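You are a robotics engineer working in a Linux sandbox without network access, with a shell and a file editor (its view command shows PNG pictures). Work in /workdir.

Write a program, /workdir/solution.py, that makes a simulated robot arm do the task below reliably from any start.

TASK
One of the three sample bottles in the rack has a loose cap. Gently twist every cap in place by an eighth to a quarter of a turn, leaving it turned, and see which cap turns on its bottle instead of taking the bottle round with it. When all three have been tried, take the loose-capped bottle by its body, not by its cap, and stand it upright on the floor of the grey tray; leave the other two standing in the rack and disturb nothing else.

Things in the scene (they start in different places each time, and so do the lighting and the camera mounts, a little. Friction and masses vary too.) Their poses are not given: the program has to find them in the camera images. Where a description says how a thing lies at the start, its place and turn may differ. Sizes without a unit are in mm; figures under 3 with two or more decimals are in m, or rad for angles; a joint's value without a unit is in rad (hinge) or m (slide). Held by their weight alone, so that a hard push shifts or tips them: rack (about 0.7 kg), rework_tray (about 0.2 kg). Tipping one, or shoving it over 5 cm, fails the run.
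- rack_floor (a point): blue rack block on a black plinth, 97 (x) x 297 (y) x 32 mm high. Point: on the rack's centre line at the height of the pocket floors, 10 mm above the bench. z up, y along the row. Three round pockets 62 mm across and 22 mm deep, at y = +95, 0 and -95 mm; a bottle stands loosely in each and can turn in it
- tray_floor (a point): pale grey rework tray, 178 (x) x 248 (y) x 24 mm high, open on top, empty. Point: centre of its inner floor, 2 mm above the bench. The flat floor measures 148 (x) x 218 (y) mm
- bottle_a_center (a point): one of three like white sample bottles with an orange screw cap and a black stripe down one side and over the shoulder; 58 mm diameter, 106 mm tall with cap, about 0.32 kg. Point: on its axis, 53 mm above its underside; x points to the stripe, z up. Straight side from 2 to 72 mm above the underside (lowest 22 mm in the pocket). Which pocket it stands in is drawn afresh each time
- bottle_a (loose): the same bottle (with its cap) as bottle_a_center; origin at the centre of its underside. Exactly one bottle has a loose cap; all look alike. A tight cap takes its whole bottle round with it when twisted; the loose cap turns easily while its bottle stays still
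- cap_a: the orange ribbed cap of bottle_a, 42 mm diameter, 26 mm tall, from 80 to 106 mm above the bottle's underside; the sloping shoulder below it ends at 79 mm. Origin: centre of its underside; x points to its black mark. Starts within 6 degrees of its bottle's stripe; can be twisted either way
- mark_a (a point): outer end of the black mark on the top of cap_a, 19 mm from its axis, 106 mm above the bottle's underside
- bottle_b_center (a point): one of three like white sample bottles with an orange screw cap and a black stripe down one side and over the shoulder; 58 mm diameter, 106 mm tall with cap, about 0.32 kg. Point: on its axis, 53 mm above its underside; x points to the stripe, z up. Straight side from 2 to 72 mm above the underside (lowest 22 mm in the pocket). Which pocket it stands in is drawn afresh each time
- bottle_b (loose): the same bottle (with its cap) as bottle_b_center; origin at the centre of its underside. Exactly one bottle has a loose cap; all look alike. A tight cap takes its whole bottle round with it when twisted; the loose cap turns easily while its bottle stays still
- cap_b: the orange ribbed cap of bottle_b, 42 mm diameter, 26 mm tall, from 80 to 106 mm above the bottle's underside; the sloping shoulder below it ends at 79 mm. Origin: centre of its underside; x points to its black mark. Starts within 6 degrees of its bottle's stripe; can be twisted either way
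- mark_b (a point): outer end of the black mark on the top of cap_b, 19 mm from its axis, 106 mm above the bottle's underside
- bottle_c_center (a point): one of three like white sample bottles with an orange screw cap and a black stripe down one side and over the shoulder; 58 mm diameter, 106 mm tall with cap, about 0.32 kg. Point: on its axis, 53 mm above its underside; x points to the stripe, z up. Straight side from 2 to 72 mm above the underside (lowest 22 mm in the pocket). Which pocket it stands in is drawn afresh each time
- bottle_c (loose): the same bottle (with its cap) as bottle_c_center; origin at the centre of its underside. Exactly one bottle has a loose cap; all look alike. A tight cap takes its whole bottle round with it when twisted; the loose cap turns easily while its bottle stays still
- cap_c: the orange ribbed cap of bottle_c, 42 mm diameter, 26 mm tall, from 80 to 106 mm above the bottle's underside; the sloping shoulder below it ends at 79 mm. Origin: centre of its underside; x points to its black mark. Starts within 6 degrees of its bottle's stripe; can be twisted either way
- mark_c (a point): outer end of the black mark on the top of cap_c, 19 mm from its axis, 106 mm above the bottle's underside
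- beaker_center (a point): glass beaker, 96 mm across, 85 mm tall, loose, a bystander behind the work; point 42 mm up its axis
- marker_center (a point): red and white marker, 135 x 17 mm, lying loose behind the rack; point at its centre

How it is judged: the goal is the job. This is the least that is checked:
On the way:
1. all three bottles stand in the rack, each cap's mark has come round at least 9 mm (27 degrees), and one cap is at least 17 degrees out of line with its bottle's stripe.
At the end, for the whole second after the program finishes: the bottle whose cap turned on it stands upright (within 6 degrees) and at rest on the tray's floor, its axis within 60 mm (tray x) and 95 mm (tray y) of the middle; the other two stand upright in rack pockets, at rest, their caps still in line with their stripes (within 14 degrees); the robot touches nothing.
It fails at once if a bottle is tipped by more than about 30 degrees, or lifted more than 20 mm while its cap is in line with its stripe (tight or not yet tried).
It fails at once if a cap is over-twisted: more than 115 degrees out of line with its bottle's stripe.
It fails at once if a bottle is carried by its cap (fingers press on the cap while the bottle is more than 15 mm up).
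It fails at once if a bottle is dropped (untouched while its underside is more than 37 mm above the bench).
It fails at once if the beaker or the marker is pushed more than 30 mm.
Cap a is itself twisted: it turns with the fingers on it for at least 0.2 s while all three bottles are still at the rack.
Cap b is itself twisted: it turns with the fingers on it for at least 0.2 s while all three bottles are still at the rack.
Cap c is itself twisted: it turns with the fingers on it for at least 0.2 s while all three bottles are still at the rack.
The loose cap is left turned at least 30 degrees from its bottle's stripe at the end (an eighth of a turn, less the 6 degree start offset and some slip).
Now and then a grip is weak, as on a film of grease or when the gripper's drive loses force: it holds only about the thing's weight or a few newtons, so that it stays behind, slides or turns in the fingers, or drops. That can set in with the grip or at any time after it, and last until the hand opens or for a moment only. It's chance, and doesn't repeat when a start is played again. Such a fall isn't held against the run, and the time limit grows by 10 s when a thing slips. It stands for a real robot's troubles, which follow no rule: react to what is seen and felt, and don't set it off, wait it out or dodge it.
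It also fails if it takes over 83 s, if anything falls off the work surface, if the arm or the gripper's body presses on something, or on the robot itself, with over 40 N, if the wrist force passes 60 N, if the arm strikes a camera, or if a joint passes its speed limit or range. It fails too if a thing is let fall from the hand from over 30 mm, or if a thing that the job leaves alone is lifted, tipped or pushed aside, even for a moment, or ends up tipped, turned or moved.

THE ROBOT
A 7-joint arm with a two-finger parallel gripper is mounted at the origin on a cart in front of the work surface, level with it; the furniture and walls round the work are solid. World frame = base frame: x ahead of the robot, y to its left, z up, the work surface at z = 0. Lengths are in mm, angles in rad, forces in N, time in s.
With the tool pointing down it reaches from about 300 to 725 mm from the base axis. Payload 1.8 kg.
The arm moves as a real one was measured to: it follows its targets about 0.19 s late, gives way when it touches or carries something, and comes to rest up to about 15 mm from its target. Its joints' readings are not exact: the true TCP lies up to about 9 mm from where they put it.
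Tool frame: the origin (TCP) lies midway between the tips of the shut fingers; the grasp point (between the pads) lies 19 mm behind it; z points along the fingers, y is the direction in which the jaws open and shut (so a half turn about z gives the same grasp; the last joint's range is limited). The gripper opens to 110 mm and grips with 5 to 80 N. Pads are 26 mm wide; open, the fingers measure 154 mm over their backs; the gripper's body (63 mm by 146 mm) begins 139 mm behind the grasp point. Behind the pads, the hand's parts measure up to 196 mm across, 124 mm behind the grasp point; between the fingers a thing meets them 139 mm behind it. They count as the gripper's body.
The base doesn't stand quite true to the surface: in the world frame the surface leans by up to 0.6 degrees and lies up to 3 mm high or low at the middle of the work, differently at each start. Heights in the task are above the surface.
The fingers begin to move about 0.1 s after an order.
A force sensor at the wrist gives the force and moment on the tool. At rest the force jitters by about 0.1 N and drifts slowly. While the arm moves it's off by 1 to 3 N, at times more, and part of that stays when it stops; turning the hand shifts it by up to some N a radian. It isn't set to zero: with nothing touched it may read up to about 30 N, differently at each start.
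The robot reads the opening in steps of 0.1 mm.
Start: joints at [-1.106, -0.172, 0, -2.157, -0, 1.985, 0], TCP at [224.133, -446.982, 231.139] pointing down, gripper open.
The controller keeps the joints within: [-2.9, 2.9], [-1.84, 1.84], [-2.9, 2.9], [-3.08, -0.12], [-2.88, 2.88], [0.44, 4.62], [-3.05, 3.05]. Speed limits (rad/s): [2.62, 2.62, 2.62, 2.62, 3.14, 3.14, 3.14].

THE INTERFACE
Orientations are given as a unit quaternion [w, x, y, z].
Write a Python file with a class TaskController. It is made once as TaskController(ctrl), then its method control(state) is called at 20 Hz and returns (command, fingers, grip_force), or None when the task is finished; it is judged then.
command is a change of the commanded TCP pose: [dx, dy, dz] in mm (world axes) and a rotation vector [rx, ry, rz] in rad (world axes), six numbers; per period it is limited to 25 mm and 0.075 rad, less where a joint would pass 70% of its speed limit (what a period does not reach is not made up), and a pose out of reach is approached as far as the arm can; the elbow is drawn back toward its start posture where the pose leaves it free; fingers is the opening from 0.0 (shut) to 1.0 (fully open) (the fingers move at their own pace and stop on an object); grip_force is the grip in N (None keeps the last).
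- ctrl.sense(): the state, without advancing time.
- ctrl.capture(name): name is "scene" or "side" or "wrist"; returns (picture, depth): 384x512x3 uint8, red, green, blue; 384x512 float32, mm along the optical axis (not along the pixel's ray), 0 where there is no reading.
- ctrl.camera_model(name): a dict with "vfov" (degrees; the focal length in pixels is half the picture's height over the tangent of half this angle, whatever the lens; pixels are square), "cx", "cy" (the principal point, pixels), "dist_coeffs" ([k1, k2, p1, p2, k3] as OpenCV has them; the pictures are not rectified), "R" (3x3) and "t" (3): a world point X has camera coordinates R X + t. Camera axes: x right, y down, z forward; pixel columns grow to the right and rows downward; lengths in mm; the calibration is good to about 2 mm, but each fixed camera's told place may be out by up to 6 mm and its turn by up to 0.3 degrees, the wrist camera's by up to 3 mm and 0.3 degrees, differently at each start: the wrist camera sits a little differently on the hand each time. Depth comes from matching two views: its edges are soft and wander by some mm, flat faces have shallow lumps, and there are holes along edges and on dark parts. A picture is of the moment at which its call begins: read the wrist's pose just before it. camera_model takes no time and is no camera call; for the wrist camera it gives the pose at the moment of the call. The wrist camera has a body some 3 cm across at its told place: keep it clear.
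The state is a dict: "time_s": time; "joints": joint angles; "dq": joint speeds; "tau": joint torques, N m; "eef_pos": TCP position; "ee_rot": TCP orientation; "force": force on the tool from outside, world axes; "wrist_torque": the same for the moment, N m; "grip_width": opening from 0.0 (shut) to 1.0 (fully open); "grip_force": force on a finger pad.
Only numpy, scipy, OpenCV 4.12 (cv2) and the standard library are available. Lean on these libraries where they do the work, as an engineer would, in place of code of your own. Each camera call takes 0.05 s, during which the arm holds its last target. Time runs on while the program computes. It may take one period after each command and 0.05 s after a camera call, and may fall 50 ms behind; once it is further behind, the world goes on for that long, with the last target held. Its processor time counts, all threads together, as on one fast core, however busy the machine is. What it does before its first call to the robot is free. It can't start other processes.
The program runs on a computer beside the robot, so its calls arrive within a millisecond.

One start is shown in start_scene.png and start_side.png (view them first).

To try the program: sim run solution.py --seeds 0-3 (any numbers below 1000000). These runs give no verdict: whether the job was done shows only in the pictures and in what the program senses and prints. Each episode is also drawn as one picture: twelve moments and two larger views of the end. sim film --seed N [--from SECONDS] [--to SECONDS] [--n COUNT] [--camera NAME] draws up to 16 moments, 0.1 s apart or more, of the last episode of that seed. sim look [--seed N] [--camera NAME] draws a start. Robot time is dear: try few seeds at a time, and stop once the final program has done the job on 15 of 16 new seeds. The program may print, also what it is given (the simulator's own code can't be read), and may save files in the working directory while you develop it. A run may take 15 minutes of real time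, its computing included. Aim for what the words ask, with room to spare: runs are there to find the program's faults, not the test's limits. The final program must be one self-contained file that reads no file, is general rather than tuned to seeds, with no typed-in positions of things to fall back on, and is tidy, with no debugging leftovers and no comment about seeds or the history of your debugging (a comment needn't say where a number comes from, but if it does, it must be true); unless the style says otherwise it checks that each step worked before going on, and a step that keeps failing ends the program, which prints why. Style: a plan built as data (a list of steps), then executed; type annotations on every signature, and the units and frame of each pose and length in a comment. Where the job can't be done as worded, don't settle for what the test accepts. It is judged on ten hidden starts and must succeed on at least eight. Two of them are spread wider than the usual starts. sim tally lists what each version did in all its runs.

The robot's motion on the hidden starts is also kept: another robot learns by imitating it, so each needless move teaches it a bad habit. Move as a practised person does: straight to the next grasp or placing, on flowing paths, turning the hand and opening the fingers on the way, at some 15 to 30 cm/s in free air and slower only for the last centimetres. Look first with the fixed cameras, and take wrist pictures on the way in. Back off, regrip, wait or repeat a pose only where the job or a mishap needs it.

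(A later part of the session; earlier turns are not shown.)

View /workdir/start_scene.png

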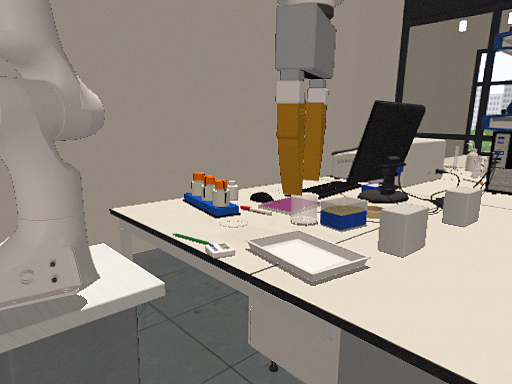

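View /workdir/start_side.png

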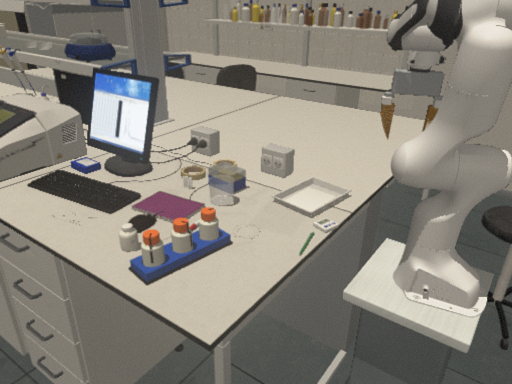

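```bash
cd /workdir; python3 lg.py 5767 1.8 22 2
```

View /workdir/pics/film_10_0.png

View /tmp/w.png

```text
1.81 ref[375.5 -77.1 195. ] -45 err[-22.6 -60.8   5.8] yaw-47 tilt[-1.5  0.4] trim[ 0.1  0.4 -2.2] F[-1.1  0.5 -0.6] Tz0.07 w74.0 g0.0
1.91 ref[386.  -51.3 192.4] -44 err[-23.1 -60.9   5.6] yaw-46 tilt[-1.4  0.2] trim[ 0.1  0.4 -2.2] F[-0.4 -0.3 -0.1] Tz0.05 w74.0 g0.0
2.01 ref[396.6 -25.5 189.8] -43 err[-24.3 -61.3   6.4] yaw-45 tilt[-1.2 -0.1] trim[ 0.1  0.4 -2.4] F[-0.5 -0.3  0. ] Tz0.06 w74.0 g0.0
2.11 ref[ 407.1    0.3  187.2] -42 err[-26.1 -62.1   7. ] yaw-43 tilt[-0.9 -0.4] trim[ 0.1  0.4 -2.8] F[-0.9  0.3  0.4] Tz0.07 w74.0 g0.0
2.21 ref[ 417.6   26.2  184.6] -41 err[-28.6 -63.3   6.2] yaw-42 tilt[-0.6 -0.8] trim[ 0.1  0.4 -3.1] F[-2.5  0.  -0.1] Tz0.06 w74.0 g0.0
2.31 ref[ 428.2   52.   182.1] -40 err[-30.9 -64.8   5.4] yaw-41 tilt[-0.4 -1.1] trim[ 0.1  0.4 -3.1] F[-1.4  0.7  0.6] Tz0.06 w74.0 g0.0
2.41 ref[ 438.5   77.4  179.5] -39 err[-31.9 -65.5   5.1] yaw-40 tilt[-0.1 -1.2] trim[ 0.1  0.4 -3.1] F[-0.8 -0.  -0.5] Tz0.06 w74.0 g0.0
2.51 ref[ 447.    98.1  177.4] -39 err[-30.2 -60.    4.8] yaw-40 tilt[ 0.1 -1.1] trim[ 0.1  0.4 -3. ] F[-2.  -0.6 -0.8] Tz0.06 w74.0 g0.0
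2.61 ref[ 456.8  115.2  175.4] -39 err[-30.1 -50.    4.8] yaw-39 tilt[ 0.2 -0.6] trim[ 0.1  0.4 -3.1] F[-1.1  0.2 -0.4] Tz0.06 w74.0 g0.0
    2.66 look near False [ 461.9  116.   123.4] None
2.76 ref[ 460.5  116.8  168.1] -39 err[-22.  -18.3   9.1] yaw-39 tilt[ 0.1  0. ] trim[ 0.1  0.4 -3.3] F[-0.7  2.1 -0.8] Tz0.06 w74.0 g0.0
2.86 ref[ 461.4  116.4  151.5] -39 err[-16.2  -5.7  23.7] yaw-39 tilt[-0.   0.1] trim[ 0.1  0.5 -3.3] F[-1.3  1.1  0.5] Tz0.05 w74.0 g0.0
    2.96 look near True [ 463.1  116.6  123.7] 225
3.01 ref[ 462.5  116.6  122.8] -39 err[-7.6  0.8 42.8] yaw-39 tilt[ 0.1  0.2] trim[ 1.9  0.4 -3.3] F[-1.6 -0.2  0.3] Tz0.04 w74.0 g0.0
3.11 ref[ 462.9  116.6  111.2] -39 err[-3.6  0.9 42.5] yaw-39 tilt[ 0.1  0.3] trim[ 3.1  0.  -3.3] F[-0.5  0.9  1.2] Tz0.05 w74.0 g0.0
3.21 ref[ 463.   117.2  105.6] -39 err[ 0.5 -0.8 30.6] yaw-39 tilt[ 0.2  0.3] trim[ 2.9  0.  -3.3] F[-1.2 -0.4 -0.1] Tz0.06 w74.0 g0.0
    3.26 look near True [ 463.   118.1  123.7] 224
3.36 ref[ 463.   117.8  105.6] -39 err[ 0.6 -1.5  6.2] yaw-39 tilt[-0.6  0.6] trim[ 2.5  0.1 -3.5] F[-1.4 -0.7 -1.7] Tz0.05 w74.0 g0.0
3.46 ref[ 463.   117.8  105.6] -39 err[ 0.1 -0.5 -2.3] yaw-39 tilt[-1.1  0.8] trim[ 2.5  0.1 -3.1] F[-1.2  0.2 -0.7] Tz0.06 w74.0 g0.0
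3.56 ref[ 463.   117.8  105.6] -39 err[-0.3  0.6 -5. ] yaw-39 tilt[-1.2  0.9] trim[ 2.5 -0.  -1.5] F[-1.2 -0.1 -0.7] Tz0.04 w64.9 g0.0
3.66 ref[ 463.   117.8  105.6] -39 err[-0.3  1.6 -4.8] yaw-39 tilt[-1.2  0.8] trim[ 2.6 -0.2 -0.6] F[-1.4 -0.2 -2.3] Tz0.04 w39.4 g15.0
3.76 ref[ 463.   117.8  104.2] -40 err[-0.3  2.2 -3.1] yaw-39 tilt[-1.2  0.8] trim[ 2.6 -0.2 -0.6] F[-1.2  0.2 -3.5] Tz0.04 w39.4 g15.0
3.86 ref[ 463.   117.8  102.3] -42 err[-0.3  2.3 -0.9] yaw-39 tilt[-1.1  0.8] trim[ 2.6 -0.2 -0.6] F[-1.3  0.  -3.3] Tz0.05 w39.4 g15.0
3.96 ref[ 463.   117.8  100.5] -46 err[-0.4  2.   0.8] yaw-39 tilt[-1.1  0.8] trim[ 2.6 -0.2 -0.6] F[-1.2  0.2 -3.3] Tz0.04 w39.4 g15.0
4.06 ref[ 463.   117.8   99.6] -51 err[-0.6  1.7  1.2] yaw-41 tilt[-1.2  0.8] trim[ 2.6 -0.2 -0.6] F[-1.1  0.3 -1.3] Tz0.06 w39.4 g15.0
4.16 ref[ 463.   117.8   99.6] -57 err[-0.5  1.9  1.2] yaw-44 tilt[-1.2  0.8] trim[ 2.6 -0.2 -0.6] F[-1.  -0.3 -0.9] Tz0.07 w39.4 g15.0
4.26 ref[ 463.   117.8   99.6] -63 err[-0.3  2.5  1.3] yaw-49 tilt[-1.1  0.8] trim[ 2.6 -0.2 -0.6] F[-0.6  0.2 -0.6] Tz0.07 w39.4 g15.0
4.36 ref[ 463.   117.8   99.6] -70 err[-0.2  3.1  1.3] yaw-54 tilt[-1.1  0.8] trim[ 2.6 -0.2 -0.6] F[-0.7  0.7 -1.2] Tz0.08 w39.4 g15.0
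4.46 ref[ 463.   117.8   99.6] -77 err[-0.   3.5  1.4] yaw-60 tilt[-1.   0.9] trim[ 2.6 -0.2 -0.6] F[ 0.2  1.  -0.8] Tz0.08 w39.4 g15.0
4.56 ref[ 463.   117.8   99.6] -84 err[ 0.1  3.7  1.5] yaw-67 tilt[-1.   0.9] trim[ 2.6 -0.2 -0.6] F[ 0.5  1.4 -1.1] Tz0.10 w39.4 g15.0
4.66 ref[ 463.   117.8   99.6] -91 err[ 0.2  3.7  1.6] yaw-74 tilt[-1.   0.9] trim[ 2.6 -0.2 -0.6] F[ 0.7  0.3 -0.7] Tz0.11 w39.4 g15.0
4.76 ref[ 463.   117.8   99.6] -96 err[ 0.3  3.7  1.7] yaw-81 tilt[-1.   0.9] trim[ 2.6 -0.2 -0.6] F[ 0.7  0.1 -0.5] Tz0.10 w39.4 g15.0
4.86 ref[ 463.   117.8   99.6] -100 err[ 0.4  3.7  1.8] yaw-87 tilt[-1.   0.8] trim[ 2.6 -0.2 -0.6] F[ 1.3 -0.1 -0.8] Tz0.10 w39.4 g15.0
4.96 ref[ 463.   117.8   99.6] -103 err[ 0.4  3.6  1.8] yaw-93 tilt[-0.9  0.8] trim[ 2.6 -0.2 -0.6] F[ 1.3  0.1 -0.6] Tz0.12 w39.4 g15.0
5.06 ref[ 463.   117.8   99.6] -105 err[ 0.5  3.6  1.9] yaw-97 tilt[-0.9  0.8] trim[ 2.6 -0.2 -0.6] F[ 1.6 -0.4 -0.9] Tz0.11 w39.4 g15.0
5.16 ref[ 463.   117.8   99.6] -105 err[ 0.5  3.5  1.9] yaw-101 tilt[-0.9  0.8] trim[ 2.6 -0.2 -0.6] F[ 0.9 -0.6 -1. ] Tz0.10 w39.4 g15.0
5.26 ref[ 463.   117.8   99.6] -105 err[ 0.5  3.4  1.9] yaw-103 tilt[-0.9  0.8] trim[ 2.6 -0.2 -0.6] F[ 1.7 -0.6 -0.4] Tz0.12 w39.4 g15.0
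5.36 ref[ 463.   117.8   99.6] -105 err[ 0.6  3.3  1.9] yaw-104 tilt[-0.9  0.8] trim[ 2.6 -0.2 -0.6] F[ 1.6 -0.2 -0.2] Tz0.11 w39.4 g15.0
5.46 ref[ 463.   117.8   99.6] -105 err[ 0.6  3.3  2. ] yaw-104 tilt[-0.9  0.8] trim[ 2.6 -0.2 -0.6] F[ 1.5 -0.6 -0.4] Tz0.11 w39.4 g15.0
5.56 ref[ 463.   117.8   99.6] -105 err[ 0.6  3.1  1.9] yaw-104 tilt[-0.9  0.8] trim[ 2.6 -0.2 -0.6] F[ 1.6 -0.9 -0.1] Tz0.10 w48.6 g0.0
    5.66 look near True [ 461.   121.8  123.8] 161
5.71 ref[ 463.1  118.2  102.9] -105 err[ 0.8  1.5 -1.2] yaw-105 tilt[-0.9  0.8] trim[ 2.3 -1.  -1.3] F[ 1.9 -1.2 -0.1] Tz0.10 w72.8 g0.0
5.81 ref[ 463.4  119.3  112.6] -105 err[  0.6   0.  -10.8] yaw-105 tilt[-0.9  0.8] trim[ 2.  -1.5 -1.9] F[ 1.8 -0.7 -0.3] Tz0.11 w73.8 g0.0
5.91 ref[ 463.8  121.3  127.9] -105 err[  0.2  -2.  -26.1] yaw-105 tilt[-0.9  0.8] trim[ 1.7 -2.  -2.1] F[ 1.7 -0.9 -0.3] Tz0.10 w74.0 g0.0
6.01 ref[ 465.   126.   138.5] -105 err[  0.4  -6.1 -35. ] yaw-105 tilt[-0.7  0.8] trim[ 1.1 -2.2 -2. ] F[ 1.3 -0.8 -1.1] Tz0.12 w74.0 g0.0
6.11 ref[ 467.6  137.5  141.6] -105 err[  0.4 -16.1 -31. ] yaw-105 tilt[-0.3  0.9] trim[ 0.2 -2.4 -2. ] F[ 1.7 -1.2 -0.8] Tz0.11 w74.0 g0.0
6.21 ref[ 475.7  167.1  141.6] -105 err[ -5.3 -42.3 -19.8] yaw-105 tilt[-0.1  0.8] trim[-0.2 -2.4 -1.5] F[ 1.3 -2.2  0.2] Tz0.11 w74.0 g0.0
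    6.26 look middle False [ 488.   213.   123.3] None
6.36 ref[ 481.7  188.4  141.4] -105 err[ -7.9 -49.8  -6.3] yaw-105 tilt[ 0.5  0.9] trim[-0.2 -2.4  0.4] F[ 1.9 -2.2  0.2] Tz0.12 w74.0 g0.0
6.46 ref[ 485.6  203.5  140.6] -105 err[ -9.8 -48.9  -0.7] yaw-105 tilt[ 0.9  1. ] trim[-0.2 -2.4  1.4] F[ 1.3 -2.4 -0.2] Tz0.11 w74.0 g0.0
    6.56 look middle True [ 488.6  211.5  124.1] 68
6.61 ref[ 488.3  211.7  130.1] -105 err[ -8.3 -24.6  14.3] yaw-105 tilt[ 1.1  1.1] trim[-0.2 -2.4  0.6] F[ 1.4  0.2  0.3] Tz0.10 w74.0 g0.0
6.71 ref[ 488.5  211.7  116.4] -105 err[-6.  -8.5 27.4] yaw-104 tilt[ 1.1  1.1] trim[-0.1 -2.3 -0.3] F[ 2.3  0.5  1.4] Tz0.11 w74.0 g0.0
6.81 ref[ 488.7  211.8  106.9] -105 err[-6.2 -1.3 30.5] yaw-104 tilt[ 0.5  1. ] trim[ 1.2 -2.1 -0.4] F[ 2.1 -0.2  1. ] Tz0.10 w74.0 g0.0
    6.86 look middle True [ 488.9  211.9  124.8] 67
6.96 ref[ 488.9  211.9  106.7] -105 err[-7.7 -1.2 13.4] yaw-105 tilt[-0.5  0.6] trim[ 3.3 -1.8 -0.4] F[ 1.2 -0.9 -0.3] Tz0.10 w74.0 g0.0
7.06 ref[ 488.9  211.9  106.8] -105 err[-6.6 -2.8  3.6] yaw-105 tilt[-0.9  0.5] trim[ 5.4 -1.  -1.1] F[ 1.6 -1.  -0.6] Tz0.10 w74.0 g0.0
    7.16 look middle True [ 488.5  212.8  124.8] 67
7.21 ref[ 488.7  212.5  106.8] -105 err[-4.4 -4.8 -3.1] yaw-105 tilt[-1.2  0.5] trim[ 7.1  0.4 -0.2] F[ 1.7 -1.  -0.6] Tz0.11 w74.0 g0.0
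7.31 ref[ 488.6  212.7  106.8] -105 err[-2.3 -4.2 -3. ] yaw-105 tilt[-1.1  0.5] trim[ 8.2  1.7  0.9] F[ 1.9 -1.2 -0.5] Tz0.10 w74.0 g0.0
7.41 ref[ 488.6  212.8  106.8] -105 err[ 0.1 -2.2 -1.3] yaw-105 tilt[-0.9  0.6] trim[ 8.4  2.5  1.5] F[ 1.5 -0.9 -0.1] Tz0.10 w74.0 g0.0
7.51 ref[ 488.6  212.8  106.8] -105 err[ 2.1  0.2  0.7] yaw-105 tilt[-0.7  0.7] trim[ 7.9  2.6  1.4] F[ 1.7 -0.6 -0.2] Tz0.11 w74.0 g0.0
7.61 ref[ 488.6  212.8  106.8] -105 err[ 3.3  2.   1.9] yaw-105 tilt[-0.5  0.7] trim[ 6.8  2.   0.8] F[ 1.8 -0.7 -0.1] Tz0.10 w64.9 g0.0
7.71 ref[ 488.6  212.8  106.8] -105 err[ 3.4  2.7  2.1] yaw-105 tilt[-0.4  0.7] trim[ 6.2  1.5  0.5] F[ 2.6 -0.6 -1. ] Tz0.10 w39.2 g15.0
7.81 ref[ 488.6  212.8  106.1] -104 err[ 3.4  2.7  2.7] yaw-105 tilt[-0.5  0.7] trim[ 6.2  1.5  0.5] F[ 0.9 -1.   1.7] Tz0.11 w39.3 g15.0
7.91 ref[ 488.6  212.8  106. ] -102 err[ 3.5  2.7  2.8] yaw-105 tilt[-0.4  0.7] trim[ 6.2  1.5  0.5] F[ 0.7 -0.8  2.8] Tz0.11 w39.3 g15.0
8.01 ref[ 488.6  212.8  106.1] -98 err[ 3.3  3.   2.6] yaw-104 tilt[-0.4  0.6] trim[ 6.2  1.5  0.5] F[ 1.  -1.2  2.7] Tz0.10 w39.3 g15.0
8.11 ref[ 488.6  212.8  106.2] -93 err[ 3.4  3.   2.5] yaw-103 tilt[-0.4  0.5] trim[ 6.2  1.5  0.5] F[ 1.3 -1.4  2.6] Tz0.09 w39.3 g15.0
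8.21 ref[ 488.6  212.8  106.3] -87 err[ 3.6  2.4  2.4] yaw-100 tilt[-0.4  0.5] trim[ 6.2  1.5  0.5] F[ 0.7 -1.2  2.7] Tz0.08 w39.3 g15.0
8.31 ref[ 488.6  212.8  106.8] -81 err[ 3.9  2.   1.9] yaw-96 tilt[-0.3  0.5] trim[ 6.2  1.5  0.5] F[-1.8 -2.   6. ] Tz0.04 w39.3 g15.0
8.41 ref[ 488.6  212.8  108.1] -74 err[ 3.8  2.2  0.7] yaw-91 tilt[-0.3  0.5] trim[ 6.2  1.5  0.5] F[-2.1 -1.9  5.5] Tz0.05 w39.3 g15.0
8.51 ref[ 488.6  212.8  108.9] -67 err[ 3.7  2.5 -0.1] yaw-84 tilt[-0.3  0.4] trim[ 6.2  1.5  0.5] F[-1.2 -0.1  1.9] Tz0.06 w39.3 g15.0
8.61 ref[ 488.6  212.8  109. ] -60 err[ 3.6  2.6 -0.3] yaw-78 tilt[-0.3  0.4] trim[ 6.2  1.5  0.5] F[-3.1 -2.   4.2] Tz0.03 w39.3 g15.0
8.71 ref[ 488.6  212.8  109.8] -53 err[ 3.2  2.4 -1. ] yaw-71 tilt[-0.4  0.4] trim[ 6.2  1.5  0.5] F[-3.1 -2.   5.3] Tz0.03 w39.3 g15.0
8.81 ref[ 488.6  212.8  110.7] -48 err[ 3.1  2.  -2. ] yaw-64 tilt[-0.4  0.4] trim[ 6.2  1.5  0.5] F[-3.2 -1.2  3.9] Tz0.04 w39.3 g15.0
8.91 ref[ 488.6  212.8  110.8] -44 err[ 3.   1.9 -2.1] yaw-58 tilt[-0.5  0.4] trim[ 6.2  1.5  0.5] F[-4.  -1.6  4.3] Tz0.02 w39.3 g15.0
9.01 ref[ 488.6  212.8  110.8] -41 err[ 2.6  1.7 -2.1] yaw-52 tilt[-0.5  0.3] trim[ 6.2  1.5  0.5] F[-4.  -1.3  4.3] Tz0.02 w39.3 g15.0
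9.11 ref[ 488.6  212.8  110.8] -39 err[ 2.6  1.4 -2.1] yaw-47 tilt[-0.5  0.3] trim[ 6.2  1.5  0.5] F[-4.6 -1.5  3.8] Tz0.03 w39.3 g15.0
9.21 ref[ 488.6  212.8  110.8] -39 err[ 2.6  1.2 -2.1] yaw-44 tilt[-0.5  0.3] trim[ 6.2  1.5  0.5] F[-4.8 -1.9  3.6] Tz0.03 w39.3 g15.0
9.31 ref[ 488.6  212.8  110.8] -39 err[ 2.7  1.1 -2.1] yaw-42 tilt[-0.5  0.3] trim[ 6.2  1.5  0.5] F[-4.2 -1.4  3.6] Tz0.03 w39.3 g15.0
9.41 ref[ 488.6  212.8  110.8] -39 err[ 2.7  1.2 -2.1] yaw-41 tilt[-0.5  0.3] trim[ 6.2  1.5  0.5] F[-4.1 -1.   3.4] Tz0.03 w39.3 g15.0
9.51 ref[ 488.6  212.8  110.8] -39 err[ 2.6  1.3 -2.1] yaw-40 tilt[-0.5  0.2] trim[ 6.2  1.5  0.5] F[-4.  -1.1  3.1] Tz0.01 w39.3 g15.0
9.61 ref[ 488.6  212.8  110.8] -39 err[ 2.7  1.3 -2. ] yaw-40 tilt[-0.5  0.2] trim[ 6.2  1.5  0.5] F[-1.4 -0.1 -0.1] Tz0.05 w48.3 g0.0
    9.71 look middle True [ 491.8  211.5  124.8] 131
9.76 ref[ 488.7  213.2  114. ] -39 err[ 3.5  1.  -4.5] yaw-40 tilt[-0.4  0.3] trim[ 5.  1.  1.] F[-1.1 -0.2 -0.1] Tz0.06 w72.7 g0.0
9.86 ref[ 489.2  214.7  123.6] -39 err[  3.5  -0.3 -13.8] yaw-40 tilt[-0.3  0.3] trim[ 3.6  0.5  1.4] F[-1.5 -0.1 -0.2] Tz0.06 w73.8 g0.0
9.96 ref[ 490.3  218.3  136.7] -39 err[  3.5  -3.3 -25.7] yaw-40 tilt[-0.2  0.3] trim[ 2.  -0.1  1.7] F[-1.6 -0.4 -0.7] Tz0.06 w74.0 g0.0
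10.06 ref[ 492.9  227.   142.1] -39 err[  3.2 -10.2 -27.1] yaw-40 tilt[ 0.1  0.4] trim[ 0.2 -0.8  1.7] F[-0.8  0.5 -1. ] Tz0.05 w74.0 g0.0
10.16 ref[ 497.8  242.8  142.8] -39 err[ -0.5 -23.5 -19. ] yaw-40 tilt[ 0.2  0.4] trim[-0.6 -1.   1.7] F[-1.3  0.1 -0.9] Tz0.05 w74.0 g0.0
10.26 ref[ 504.5  264.6  142.8] -39 err[ -5.6 -39.5  -8.7] yaw-39 tilt[ 0.4  0.4] trim[-0.7 -1.1  2.5] F[-2.1 -0.8  0.1] Tz0.06 w74.0 g0.0
10.36 ref[ 510.5  284.   142.8] -39 err[ -9.6 -47.9  -0.6] yaw-39 tilt[ 0.8  0.6] trim[-0.7 -1.1  3.3] F[-1.3 -1.7  0.3] Tz0.06 w74.0 g0.0
10.46 ref[ 514.4  296.9  141.2] -39 err[-11.8 -44.    6.8] yaw-39 tilt[ 1.   0.9] trim[-0.7 -1.1  2. ] F[-1.3 -0.6 -0. ] Tz0.07 w74.0 g0.0
10.56 ref[ 517.3  303.4  127.3] -39 err[-12.1 -29.9  23.5] yaw-39 tilt[ 1.   1.2] trim[-0.7 -1.1 -0. ] F[-1.1  0.4  0.9] Tz0.06 w74.0 g0.0
    10.61 look far True [ 518.9  304.1  125.7] 166
10.71 ref[ 518.3  303.9  114.7] -39 err[-8.4 -6.2 31.9] yaw-38 tilt[ 0.9  1.4] trim[-0.6 -1.  -0.6] F[-1.   1.   1.6] Tz0.05 w74.0 g0.0
10.81 ref[ 518.7  304.   108.5] -39 err[-8.5 -1.2 28.2] yaw-38 tilt[ 0.2  1.1] trim[ 0.7 -0.9 -0.7] F[-1.5  0.3  1. ] Tz0.05 w74.0 g0.0
    10.91 look far True [ 518.9  304.1  125.9] 164
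10.96 ref[ 518.8  304.1  107.8] -39 err[-8.9 -2.   8.7] yaw-39 tilt[-0.8  0.6] trim[ 2.8 -0.4 -0.8] F[-0.5  0.2 -1.1] Tz0.04 w74.0 g0.0
11.06 ref[ 518.9  304.1  107.8] -39 err[-7.9 -3.3 -0.6] yaw-39 tilt[-1.2  0.4] trim[ 4.9  0.6 -0.9] F[-1.  -0.1 -1. ] Tz0.04 w74.0 g0.0
11.16 ref[ 518.7  304.3  107.8] -39 err[-5.9 -3.9 -3.9] yaw-39 tilt[-1.3  0.4] trim[ 6.7  1.9  0.3] F[-1.7  0.  -0.9] Tz0.04 w74.0 g0.0
    11.21 look far True [ 518.5  304.5  125.8] 163
11.31 ref[ 518.5  304.4  107.8] -39 err[-0.9 -2.  -1.9] yaw-39 tilt[-1.   0.5] trim[ 7.5  2.6  1.1] F[-1.3 -0.3 -0.1] Tz0.04 w74.0 g0.0
11.41 ref[ 518.5  304.4  107.8] -39 err[ 1.6 -0.2  0.4] yaw-39 tilt[-0.7  0.7] trim[ 7.2  2.8  1.2] F[-0.9 -0.4 -0.3] Tz0.05 w74.0 g0.0
11.51 ref[ 518.5  304.4  107.8] -39 err[ 3.2  1.4  2. ] yaw-39 tilt[-0.5  0.7] trim[ 6.2  2.4  0.6] F[-1.1  0.1 -0.2] Tz0.05 w64.9 g0.0
11.61 ref[ 518.5  304.4  107.8] -39 err[ 3.7  1.9  2.4] yaw-39 tilt[-0.4  0.7] trim[ 5.5  2.1  0.2] F[-2.1 -0.8 -0.9] Tz0.08 w39.2 g15.0
11.71 ref[ 518.5  304.4  107.3] -40 err[ 3.8  1.7  2.8] yaw-39 tilt[-0.4  0.7] trim[ 5.5  2.1  0.2] F[-2.3 -0.7  2.2] Tz0.07 w39.3 g15.0
11.81 ref[ 518.5  304.4  107.3] -42 err[ 3.9  1.5  2.8] yaw-39 tilt[-0.4  0.6] trim[ 5.5  2.1  0.2] F[-2.2 -0.4  2.8] Tz0.07 w39.3 g15.0
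11.91 ref[ 518.5  304.4  107.6] -46 err[ 4.   1.4  2.5] yaw-39 tilt[-0.3  0.6] trim[ 5.5  2.1  0.2] F[-2.1 -0.5  3.3] Tz0.06 w39.3 g15.0
12.01 ref[ 518.5  304.4  107.9] -51 err[ 4.2  1.3  2.3] yaw-41 tilt[-0.3  0.5] trim[ 5.5  2.1  0.2] F[-2.7 -0.9  3.1] Tz0.08 w39.3 g15.0
12.11 ref[ 518.5  304.4  108.4] -57 err[ 4.5  1.1  1.8] yaw-44 tilt[-0.2  0.4] trim[ 5.5  2.1  0.2] F[-3.3 -0.9  4.8] Tz0.09 w39.3 g15.0
12.21 ref[ 518.5  304.4  109.4] -63 err[ 4.7  1.   0.9] yaw-48 tilt[-0.1  0.3] trim[ 5.5  2.1  0.2] F[-4.2 -1.4  5.6] Tz0.12 w39.3 g15.0
12.31 ref[ 518.5  304.4  110.6] -70 err[ 4.8  0.7 -0.2] yaw-54 tilt[-0.   0.1] trim[ 5.5  2.1  0.2] F[-4.  -0.9  5.1] Tz0.12 w39.3 g15.0
12.41 ref[ 518.5  304.4  111.5] -77 err[ 4.8  0.3 -1. ] yaw-60 tilt[ 0. -0.] trim[ 5.5  2.1  0.2] F[-4.3 -0.3  4.2] Tz0.13 w39.3 g15.0
12.51 ref[ 518.5  304.4  111.8] -84 err[ 4.6  0.1 -1.2] yaw-66 tilt[ 0.  -0.2] trim[ 5.5  2.1  0.2] F[-3.7  0.2  3.7] Tz0.12 w39.3 g15.0
12.61 ref[ 518.5  304.4  111.8] -91 err[ 4.3 -0.  -1.2] yaw-73 tilt[ 0.  -0.2] trim[ 5.5  2.1  0.2] F[-3.4 -0.2  3.9] Tz0.13 w39.3 g15.0
12.71 ref[ 518.5  304.4  111.8] -96 err[ 4.  -0.1 -1.1] yaw-80 tilt[ 0.  -0.3] trim[ 5.5  2.1  0.2] F[-3.  -1.3  4.1] Tz0.13 w39.3 g15.0
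12.81 ref[ 518.5  304.4  111.8] -100 err[ 3.7 -0.1 -1.1] yaw-86 tilt[-0.  -0.3] trim[ 5.5  2.1  0.2] F[-2.8 -0.6  3.9] Tz0.14 w39.3 g15.0
12.91 ref[ 518.5  304.4  111.8] -103 err[ 3.5 -0.  -1. ] yaw-92 tilt[-0.  -0.3] trim[ 5.5  2.1  0.2] F[-2.5 -1.4  3.6] Tz0.14 w39.3 g15.0
13.01 ref[ 518.5  304.4  111.8] -105 err[ 3.4  0.1 -1. ] yaw-97 tilt[-0.  -0.3] trim[ 5.5  2.1  0.2] F[-2.  -1.8  3.9] Tz0.14 w39.3 g15.0
13.11 ref[ 518.5  304.4  111.8] -105 err[ 3.3  0.2 -0.9] yaw-100 tilt[-0.  -0.3] trim[ 5.5  2.1  0.2] F[-2.2 -1.1  3.9] Tz0.13 w39.3 g15.0
13.21 ref[ 518.5  304.4  111.8] -105 err[ 3.2  0.2 -0.9] yaw-102 tilt[-0.  -0.3] trim[ 5.5  2.1  0.2] F[-2.  -1.7  4. ] Tz0.13 w39.3 g15.0
13.31 ref[ 518.5  304.4  111.8] -105 err[ 3.2  0.3 -0.9] yaw-103 tilt[-0.  -0.3] trim[ 5.5  2.1  0.2] F[-2.1 -1.7  3.7] Tz0.13 w39.3 g15.0
13.41 ref[ 518.5  304.4  111.8] -105 err[ 3.2  0.3 -0.9] yaw-104 tilt[-0.  -0.3] trim[ 5.5  2.1  0.2] F[-2.3 -1.7  3.8] Tz0.13 w39.3 g15.0
13.51 ref[ 518.5  304.4  111.8] -105 err[ 3.3  0.2 -0.9] yaw-104 tilt[-0.  -0.3] trim[ 5.5  2.1  0.2] F[ 1.  -0.7 -0.4] Tz0.11 w48.3 g0.2
    13.61 look far True [ 516.3  304.7  125.7] 97
13.66 ref[ 518.4  304.4  108.6] -105 err[ 4.3 -1.3  2.4] yaw-104 tilt[-0.  -0.3] trim[ 4.1  2.4  0.5] F[ 1.8 -1.2 -0.2] Tz0.11 w72.7 g0.0
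13.76 ref[ 518.   304.5   98.8] -105 err[ 5.  -1.8 12.2] yaw-104 tilt[-0.  -0.3] trim[ 2.6  3.   0.7] F[ 1.8 -1.1 -0.3] Tz0.12 w80.5 g0.0
13.86 ref[ 517.1  304.6   73.7] -105 err[ 5.8 -2.  36.8] yaw-104 tilt[-0.1 -0.4] trim[ 1.   3.7  0.7] F[ 1.5 -1.   0.5] Tz0.11 w85.3 g0.0
    13.91 look far True [ 516.2  304.7  125.6] 97
14.01 ref[ 516.5  304.6   60.8] -105 err[ 4.9 -2.5 42.4] yaw-104 tilt[-0.3 -0.5] trim[-0.3  4.5  0.7] F[ 1.5 -1.1  1.6] Tz0.13 w85.9 g0.0
14.11 ref[ 516.3  304.7   54.5] -105 err[ 4.9 -1.8 36.1] yaw-104 tilt[-0.1 -0.4] trim[-1.7  5.2  0.7] F[ 2.  -0.8  1.4] Tz0.11 w86.0 g0.0
    14.21 look far True [ 515.5  305.3  125.7] 97
14.26 ref[ 515.8  305.1   53.6] -105 err[ 1.6 -2.1 11.8] yaw-104 tilt[-0.4 -0.6] trim[-2.2  5.8  0.5] F[ 1.6 -1.2 -1.7] Tz0.11 w86.0 g0.0
14.36 ref[ 515.6  305.3   53.7] -105 err[-0.8 -2.   1.1] yaw-104 tilt[-0.7 -0.8] trim[-1.9  6.3  0.1] F[ 1.5 -1.1 -1.6] Tz0.12 w86.0 g0.0
14.46 ref[ 515.2  305.6   53.7] -105 err[-1.4 -1.6 -2.5] yaw-104 tilt[-0.8 -0.9] trim[-1.2  6.7  0.8] F[ 1.8 -1.1 -0.9] Tz0.11 w86.0 g0.0
    14.51 look far True [ 514.8  306.2  125.7] 97
14.61 ref[ 515.1  305.9   53.7] -105 err[-1.3 -0.6 -2.4] yaw-104 tilt[-0.7 -0.8] trim[-0.6  6.7  1.6] F[ 1.6 -1.1  0. ] Tz0.11 w86.0 g0.0
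14.71 ref[ 515.1  305.9   53.7] -105 err[-1.3 -0.4 -2.4] yaw-104 tilt[-0.7 -0.8] trim[-0.1  6.8  2.4] F[ 1.8 -1.  -0.2] Tz0.11 w86.0 g0.0
14.81 ref[ 515.1  305.9   53.7] -105 err[-1.3 -0.2 -2.3] yaw-104 tilt[-0.7 -0.8] trim[ 0.2  6.8  2.8] F[ 2.8 -1.6 -1.3] Tz0.10 w60.8 g2.1
14.91 ref[ 515.1  305.9   57. ] -105 err[-0.8  0.2 -5.3] yaw-104 tilt[-0.6 -0.7] trim[ 0.3  6.8  3.2] F[ 1.8 -2.2 -3. ] Tz0.11 w55.2 g39.9
15.06 ref[ 515.1  305.9   66.7] -105 err[ -0.6   0.3 -14.8] yaw-104 tilt[-0.6 -0.7] trim[ 0.6  6.7  3.8] F[ 2.1 -2.1 -1.2] Tz0.13 w54.2 g40.0
15.16 ref[ 515.   305.7   83. ] -105 err[ -0.1   0.7 -30.5] yaw-104 tilt[-0.6 -0.7] trim[ 0.7  6.5  4.3] F[ 1.7 -2.2 -3.7] Tz0.13 w54.2 g40.0
15.31 ref[ 514.9  302.   115.2] -105 err[  2.2   5.8 -57.1] yaw-104 tilt[-0.3 -0.5] trim[ 0.1  5.9  4.3] F[ 0.9 -1.6 -5.3] Tz0.12 w54.2 g40.0
15.41 ref[ 514.7  298.3  136.9] -105 err[  2.8   9.9 -68.3] yaw-104 tilt[-0.3 -0.5] trim[-0.7  5.   4.3] F[ 1.5 -1.6 -5.7] Tz0.11 w54.2 g40.0
15.51 ref[ 514.4  293.1  165. ] -105 err[  3.4  15.2 -76.4] yaw-104 tilt[-0.4 -0.5] trim[-1.4  3.8  4.3] F[ 1.8 -0.8 -5.1] Tz0.11 w54.2 g40.0
15.66 ref[ 514.1  286.9  174.4] -105 err[  4.6  19.4 -47.5] yaw-105 tilt[-0.  -0.2] trim[-2.2  2.6  4.3] F[ 3.1 -1.  -3.6] Tz0.10 w54.2 g40.0
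15.76 ref[ 513.4  273.6  176.7] -105 err[  4.4  28.8 -27.2] yaw-105 tilt[ 0.1 -0.1] trim[-2.9  1.5  4.3] F[ 2.6 -0.4 -2.7] Tz0.10 w54.2 g40.0
15.91 ref[ 511.8  242.6  176.8] -105 err[ 5.6 49.3 -4.8] yaw-105 tilt[ 0.3  0.1] trim[-2.9  1.5  4.9] F[ 1.7 -0.1 -2.5] Tz0.11 w54.2 g40.0
16.01 ref[ 510.7  220.6  176.8] -105 err[  8.2  60.1   0.2] yaw-106 tilt[ 0.4  0.1] trim[-2.9  1.5  5.1] F[ 1.5  1.4 -1.7] Tz0.10 w54.2 g40.0
16.11 ref[ 509.   187.6  176.8] -105 err[ 9.8 73.  -1.2] yaw-106 tilt[ 0.  -0.1] trim[-2.9  1.5  5.5] F[ 1.9  0.2 -3. ] Tz0.09 w54.2 g40.0
16.26 ref[ 507.8  165.7  176.8] -105 err[ 9.1 57.4 -5.2] yaw-106 tilt[-0.8 -0.5] trim[-2.9  1.5  7.2] F[ 2.3 -1.3 -4.6] Tz0.11 w54.2 g40.0
16.36 ref[ 506.7  143.7  176.8] -105 err[ 8.2 55.8 -5.9] yaw-106 tilt[-1.2 -0.6] trim[-2.9  1.5  9.2] F[ 2.4 -1.4 -4.5] Tz0.11 w54.2 g40.0
16.51 ref[ 505.   110.7  176.6] -105 err[ 7.1 53.8 -3.4] yaw-106 tilt[-1.5 -0.4] trim[-2.9  1.5 10.7] F[ 2.  -1.8 -3.6] Tz0.12 w54.2 g40.0
16.61 ref[ 503.9   88.8  176.3] -105 err[ 6.5 55.8 -0.5] yaw-106 tilt[-1.5 -0.2] trim[-2.9  1.5 11.3] F[ 1.8 -0.4 -3.9] Tz0.10 w54.2 g40.0
16.71 ref[ 502.2   55.8  175.4] -105 err[  6.3  67.    2.3] yaw-106 tilt[-1.5 -0.1] trim[-2.9  1.5 10.9] F[ 1.6  0.  -3.5] Tz0.10 w54.2 g40.0
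16.86 ref[ 501.1   35.5  168.9] -105 err[  4.2  53.7  10.3] yaw-106 tilt[-1.6  0. ] trim[-2.9  1.5  9.9] F[ 2.3 -1.4 -3.3] Tz0.10 w54.2 g40.0
16.96 ref[ 500.1   16.2  158.3] -105 err[  2.6  51.6  20.2] yaw-106 tilt[-1.7  0. ] trim[-2.9  1.5  9.1] F[ 1.4 -1.2 -3.1] Tz0.10 w54.2 g40.0
17.11 ref[498.7 -12.6 142.3] -105 err[  1.8  47.6  28.5] yaw-106 tilt[-1.6  0.2] trim[-2.9  1.5  9. ] F[ 1.9 -1.9 -2. ] Tz0.11 w54.2 g40.0
17.21 ref[497.7 -31.9 131.7] -105 err[  0.7  48.3  30.2] yaw-106 tilt[-1.5  0.2] trim[-2.9  1.5  8.9] F[ 2.2 -0.8 -3.7] Tz0.10 w54.2 g40.0
17.31 ref[496.2 -60.7 115.7] -105 err[-0.5 58.5 35.5] yaw-106 tilt[-1.4  0.4] trim[-2.9  1.5  8.9] F[ 0.9 -0.8 -3.8] Tz0.10 w54.2 g40.0
17.46 ref[495.2 -79.9 105. ] -105 err[-4.2 49.4 30.3] yaw-106 tilt[-1.4  0.4] trim[-2.9  1.5  8.9] F[ 1.3 -0.8 -4.4] Tz0.11 w54.2 g40.0
17.56 ref[494.2 -98.8  94.5] -105 err[-4.7 49.9 31.1] yaw-106 tilt[-1.2  0.4] trim[-2.9  1.5  8.9] F[ 1.3  0.2 -4.7] Tz0.10 w54.2 g40.0
17.71 ref[ 493.4 -115.6   79.3] -105 err[-6.  35.6 30.4] yaw-106 tilt[-1.1  0. ] trim[-2.9  1.5  8.9] F[ 0.8 -2.  -4.3] Tz0.11 w54.2 g40.0
17.81 ref[ 493.3 -117.3   65.5] -105 err[-7.8 19.  34.4] yaw-106 tilt[-1.2 -0.2] trim[-2.9  1.5  8.8] F[ 1.6 -1.8 -3.5] Tz0.11 w54.2 g40.0
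17.91 ref[ 493.3 -117.3   56.3] -105 err[-8.5  4.6 33.4] yaw-106 tilt[-1.2 -0.5] trim[-2.1  1.5  8.8] F[ 1.7 -2.  -3.4] Tz0.12 w54.2 g40.0
18.06 ref[ 493.3 -117.3   53.8] -105 err[-9.6 -3.9 18.4] yaw-106 tilt[-1.3 -0.7] trim[-2.1  1.5  8.8] F[ 1.2 -1.9 -4.4] Tz0.12 w54.2 g40.0
18.16 ref[ 493.3 -117.3   51.3] -105 err[-9.9 -3.3 12. ] yaw-105 tilt[-1.5 -0.7] trim[-2.1  1.5  8.8] F[ 1.4 -1.4 -4.9] Tz0.11 w54.2 g40.0
18.26 ref[ 493.3 -117.3   48.8] -105 err[-9.3 -1.2  9. ] yaw-105 tilt[-1.7 -0.7] trim[-2.1  1.5  8.8] F[ 1.7 -1.  -4.3] Tz0.10 w54.2 g40.0
18.36 ref[ 493.3 -117.3   46.3] -105 err[-8.5  0.6  8.6] yaw-105 tilt[-1.7 -0.7] trim[-2.1  1.5  8.8] F[ 1.8 -0.8 -3.6] Tz0.10 w54.2 g40.0
18.46 ref[ 493.3 -117.3   43.8] -105 err[-7.9  1.   9.6] yaw-105 tilt[-1.6 -0.7] trim[-2.1  1.5  8.8] F[ 1.7 -0.9 -3.7] Tz0.11 w54.2 g40.0
18.56 ref[ 493.3 -117.3   41.3] -105 err[-7.4  0.7 10.9] yaw-105 tilt[-1.6 -0.7] trim[-2.1  1.5  8.8] F[ 1.4 -1.  -3.2] Tz0.10 w54.2 g40.0
18.66 ref[ 493.3 -117.3   38.8] -105 err[-7.3  0.2 11.6] yaw-105 tilt[-1.5 -0.7] trim[-2.1  1.5  8.8] F[ 1.9 -0.9 -4. ] Tz0.11 w54.2 g40.0
18.76 ref[ 493.3 -117.3   36.3] -105 err[-7.4 -0.1 11.9] yaw-105 tilt[-1.5 -0.7] trim[-2.1  1.5  8.8] F[ 1.6 -0.9 -3.5] Tz0.10 w54.2 g40.0
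18.86 ref[ 493.3 -117.3   33.8] -105 err[-7.5 -0.1 11.8] yaw-105 tilt[-1.5 -0.6] trim[-2.1  1.5  8.8] F[ 1.8 -0.6 -3.7] Tz0.10 w54.2 g40.0
18.96 ref[ 493.3 -117.3   31.3] -105 err[-7.5 -0.  11.7] yaw-105 tilt[-1.5 -0.6] trim[-2.1  1.5  8.8] F[ 0.2 -2.1  2.1] Tz0.13 w54.2 g40.0
19.06 ref[ 493.3 -117.3   28.8] -105 err[-6.9 -0.3 14. ] yaw-105 tilt[-1.4 -0.6] trim[-2.1  1.5  8.8] F[ 0.8 -1.2  0.2] Tz0.13 w54.2 g40.0
19.16 ref[ 493.3 -117.3   31.5] -105 err[-6.5 -0.3 11.2] yaw-105 tilt[-1.3 -0.6] trim[-2.1  1.5  8.8] F[ 0.4 -1.1  1.5] Tz0.13 w54.2 g40.0
19.26 ref[ 493.3 -117.3   31.5] -105 err[-6.1 -0.4 11.1] yaw-105 tilt[-1.2 -0.6] trim[-2.1  1.5  8.8] F[ 0.2 -1.   2. ] Tz0.12 w54.2 g40.0
19.36 ref[ 493.3 -117.3   32.4] -105 err[-5.5 -0.4 10.2] yaw-105 tilt[-1.1 -0.5] trim[-1.2  1.6  7.8] F[ 1.3 -1.2 -0.6] Tz0.11 w77.2 g0.0
19.46 ref[ 493.3 -117.3   38.8] -105 err[-4.9  0.   3.8] yaw-105 tilt[-1.  -0.5] trim[ 0.6  1.6  5.9] F[ 1.5 -0.9 -0. ] Tz0.11 w84.9 g0.0
19.56 ref[ 493.3 -117.3   51.8] -105 err[-4.6  0.6 -9.2] yaw-105 tilt[-1.  -0.5] trim[ 2.2  1.5  4.2] F[ 1.9 -0.9  0.1] Tz0.12 w85.8 g0.0
19.66 ref[ 493.3 -117.3   71.3] -105 err[ -3.8   0.9 -28.3] yaw-105 tilt[-0.9 -0.5] trim[ 3.7  1.2  3.9] F[ 1.  -0.4 -0.5] Tz0.10 w86.0 g0.0
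19.76 ref[ 493.3 -117.3   96.2] -105 err[  0.8   0.5 -49.4] yaw-105 tilt[-0.5 -0.5] trim[ 3.9  0.9  3.9] F[ 1.4 -1.1 -1.4] Tz0.12 w86.0 g0.0
19.86 ref[ 493.3 -117.3  116.7] -105 err[  5.3   0.5 -59.1] yaw-105 tilt[-0.2 -0.4] trim[ 2.4  0.8  3.9] F[ 1.4 -1.4 -2.3] Tz0.11 w86.0 g0.0
19.96 ref[ 493.3 -117.3  130.8] -105 err[  8.3   1.2 -53.7] yaw-105 tilt[-0.2 -0.1] trim[ 0.3  0.4  3.9] F[ 2.1 -1.3 -0.4] Tz0.11 w86.0 g0.0
20.06 ref[ 493.3 -117.3  138.2] -105 err[ 10.6   2.2 -37.1] yaw-105 tilt[ 0.   0.3] trim[-1.8 -0.3  3.9] F[ 2.5 -1.1 -0.5] Tz0.11 w86.0 g0.0
20.16 ref[ 493.3 -117.3  139.7] -105 err[ 10.8   2.6 -16.9] yaw-105 tilt[ 0.5  0.5] trim[-3.9 -1.2  3.9] F[ 2.2 -1.8  1.5] Tz0.12 w86.0 g0.0
20.26 ref[ 493.3 -117.3  139.7] -105 err[ 9.1  2.4 -2.4] yaw-105 tilt[ 0.9  0.6] trim[-6. -2.  4.] F[ 1.6 -0.9  1.4] Tz0.12 w86.0 g0.0
20.36 ref[ 493.3 -117.3  139.7] -105 err[ 7.3  1.4  4.4] yaw-105 tilt[ 1.   0.6] trim[-8.1 -2.6  3. ] F[ 1.2 -1.   0.9] Tz0.12 w86.0 g0.0
    20.46 look far True [ 485.9 -120.7  115.3] 96
```

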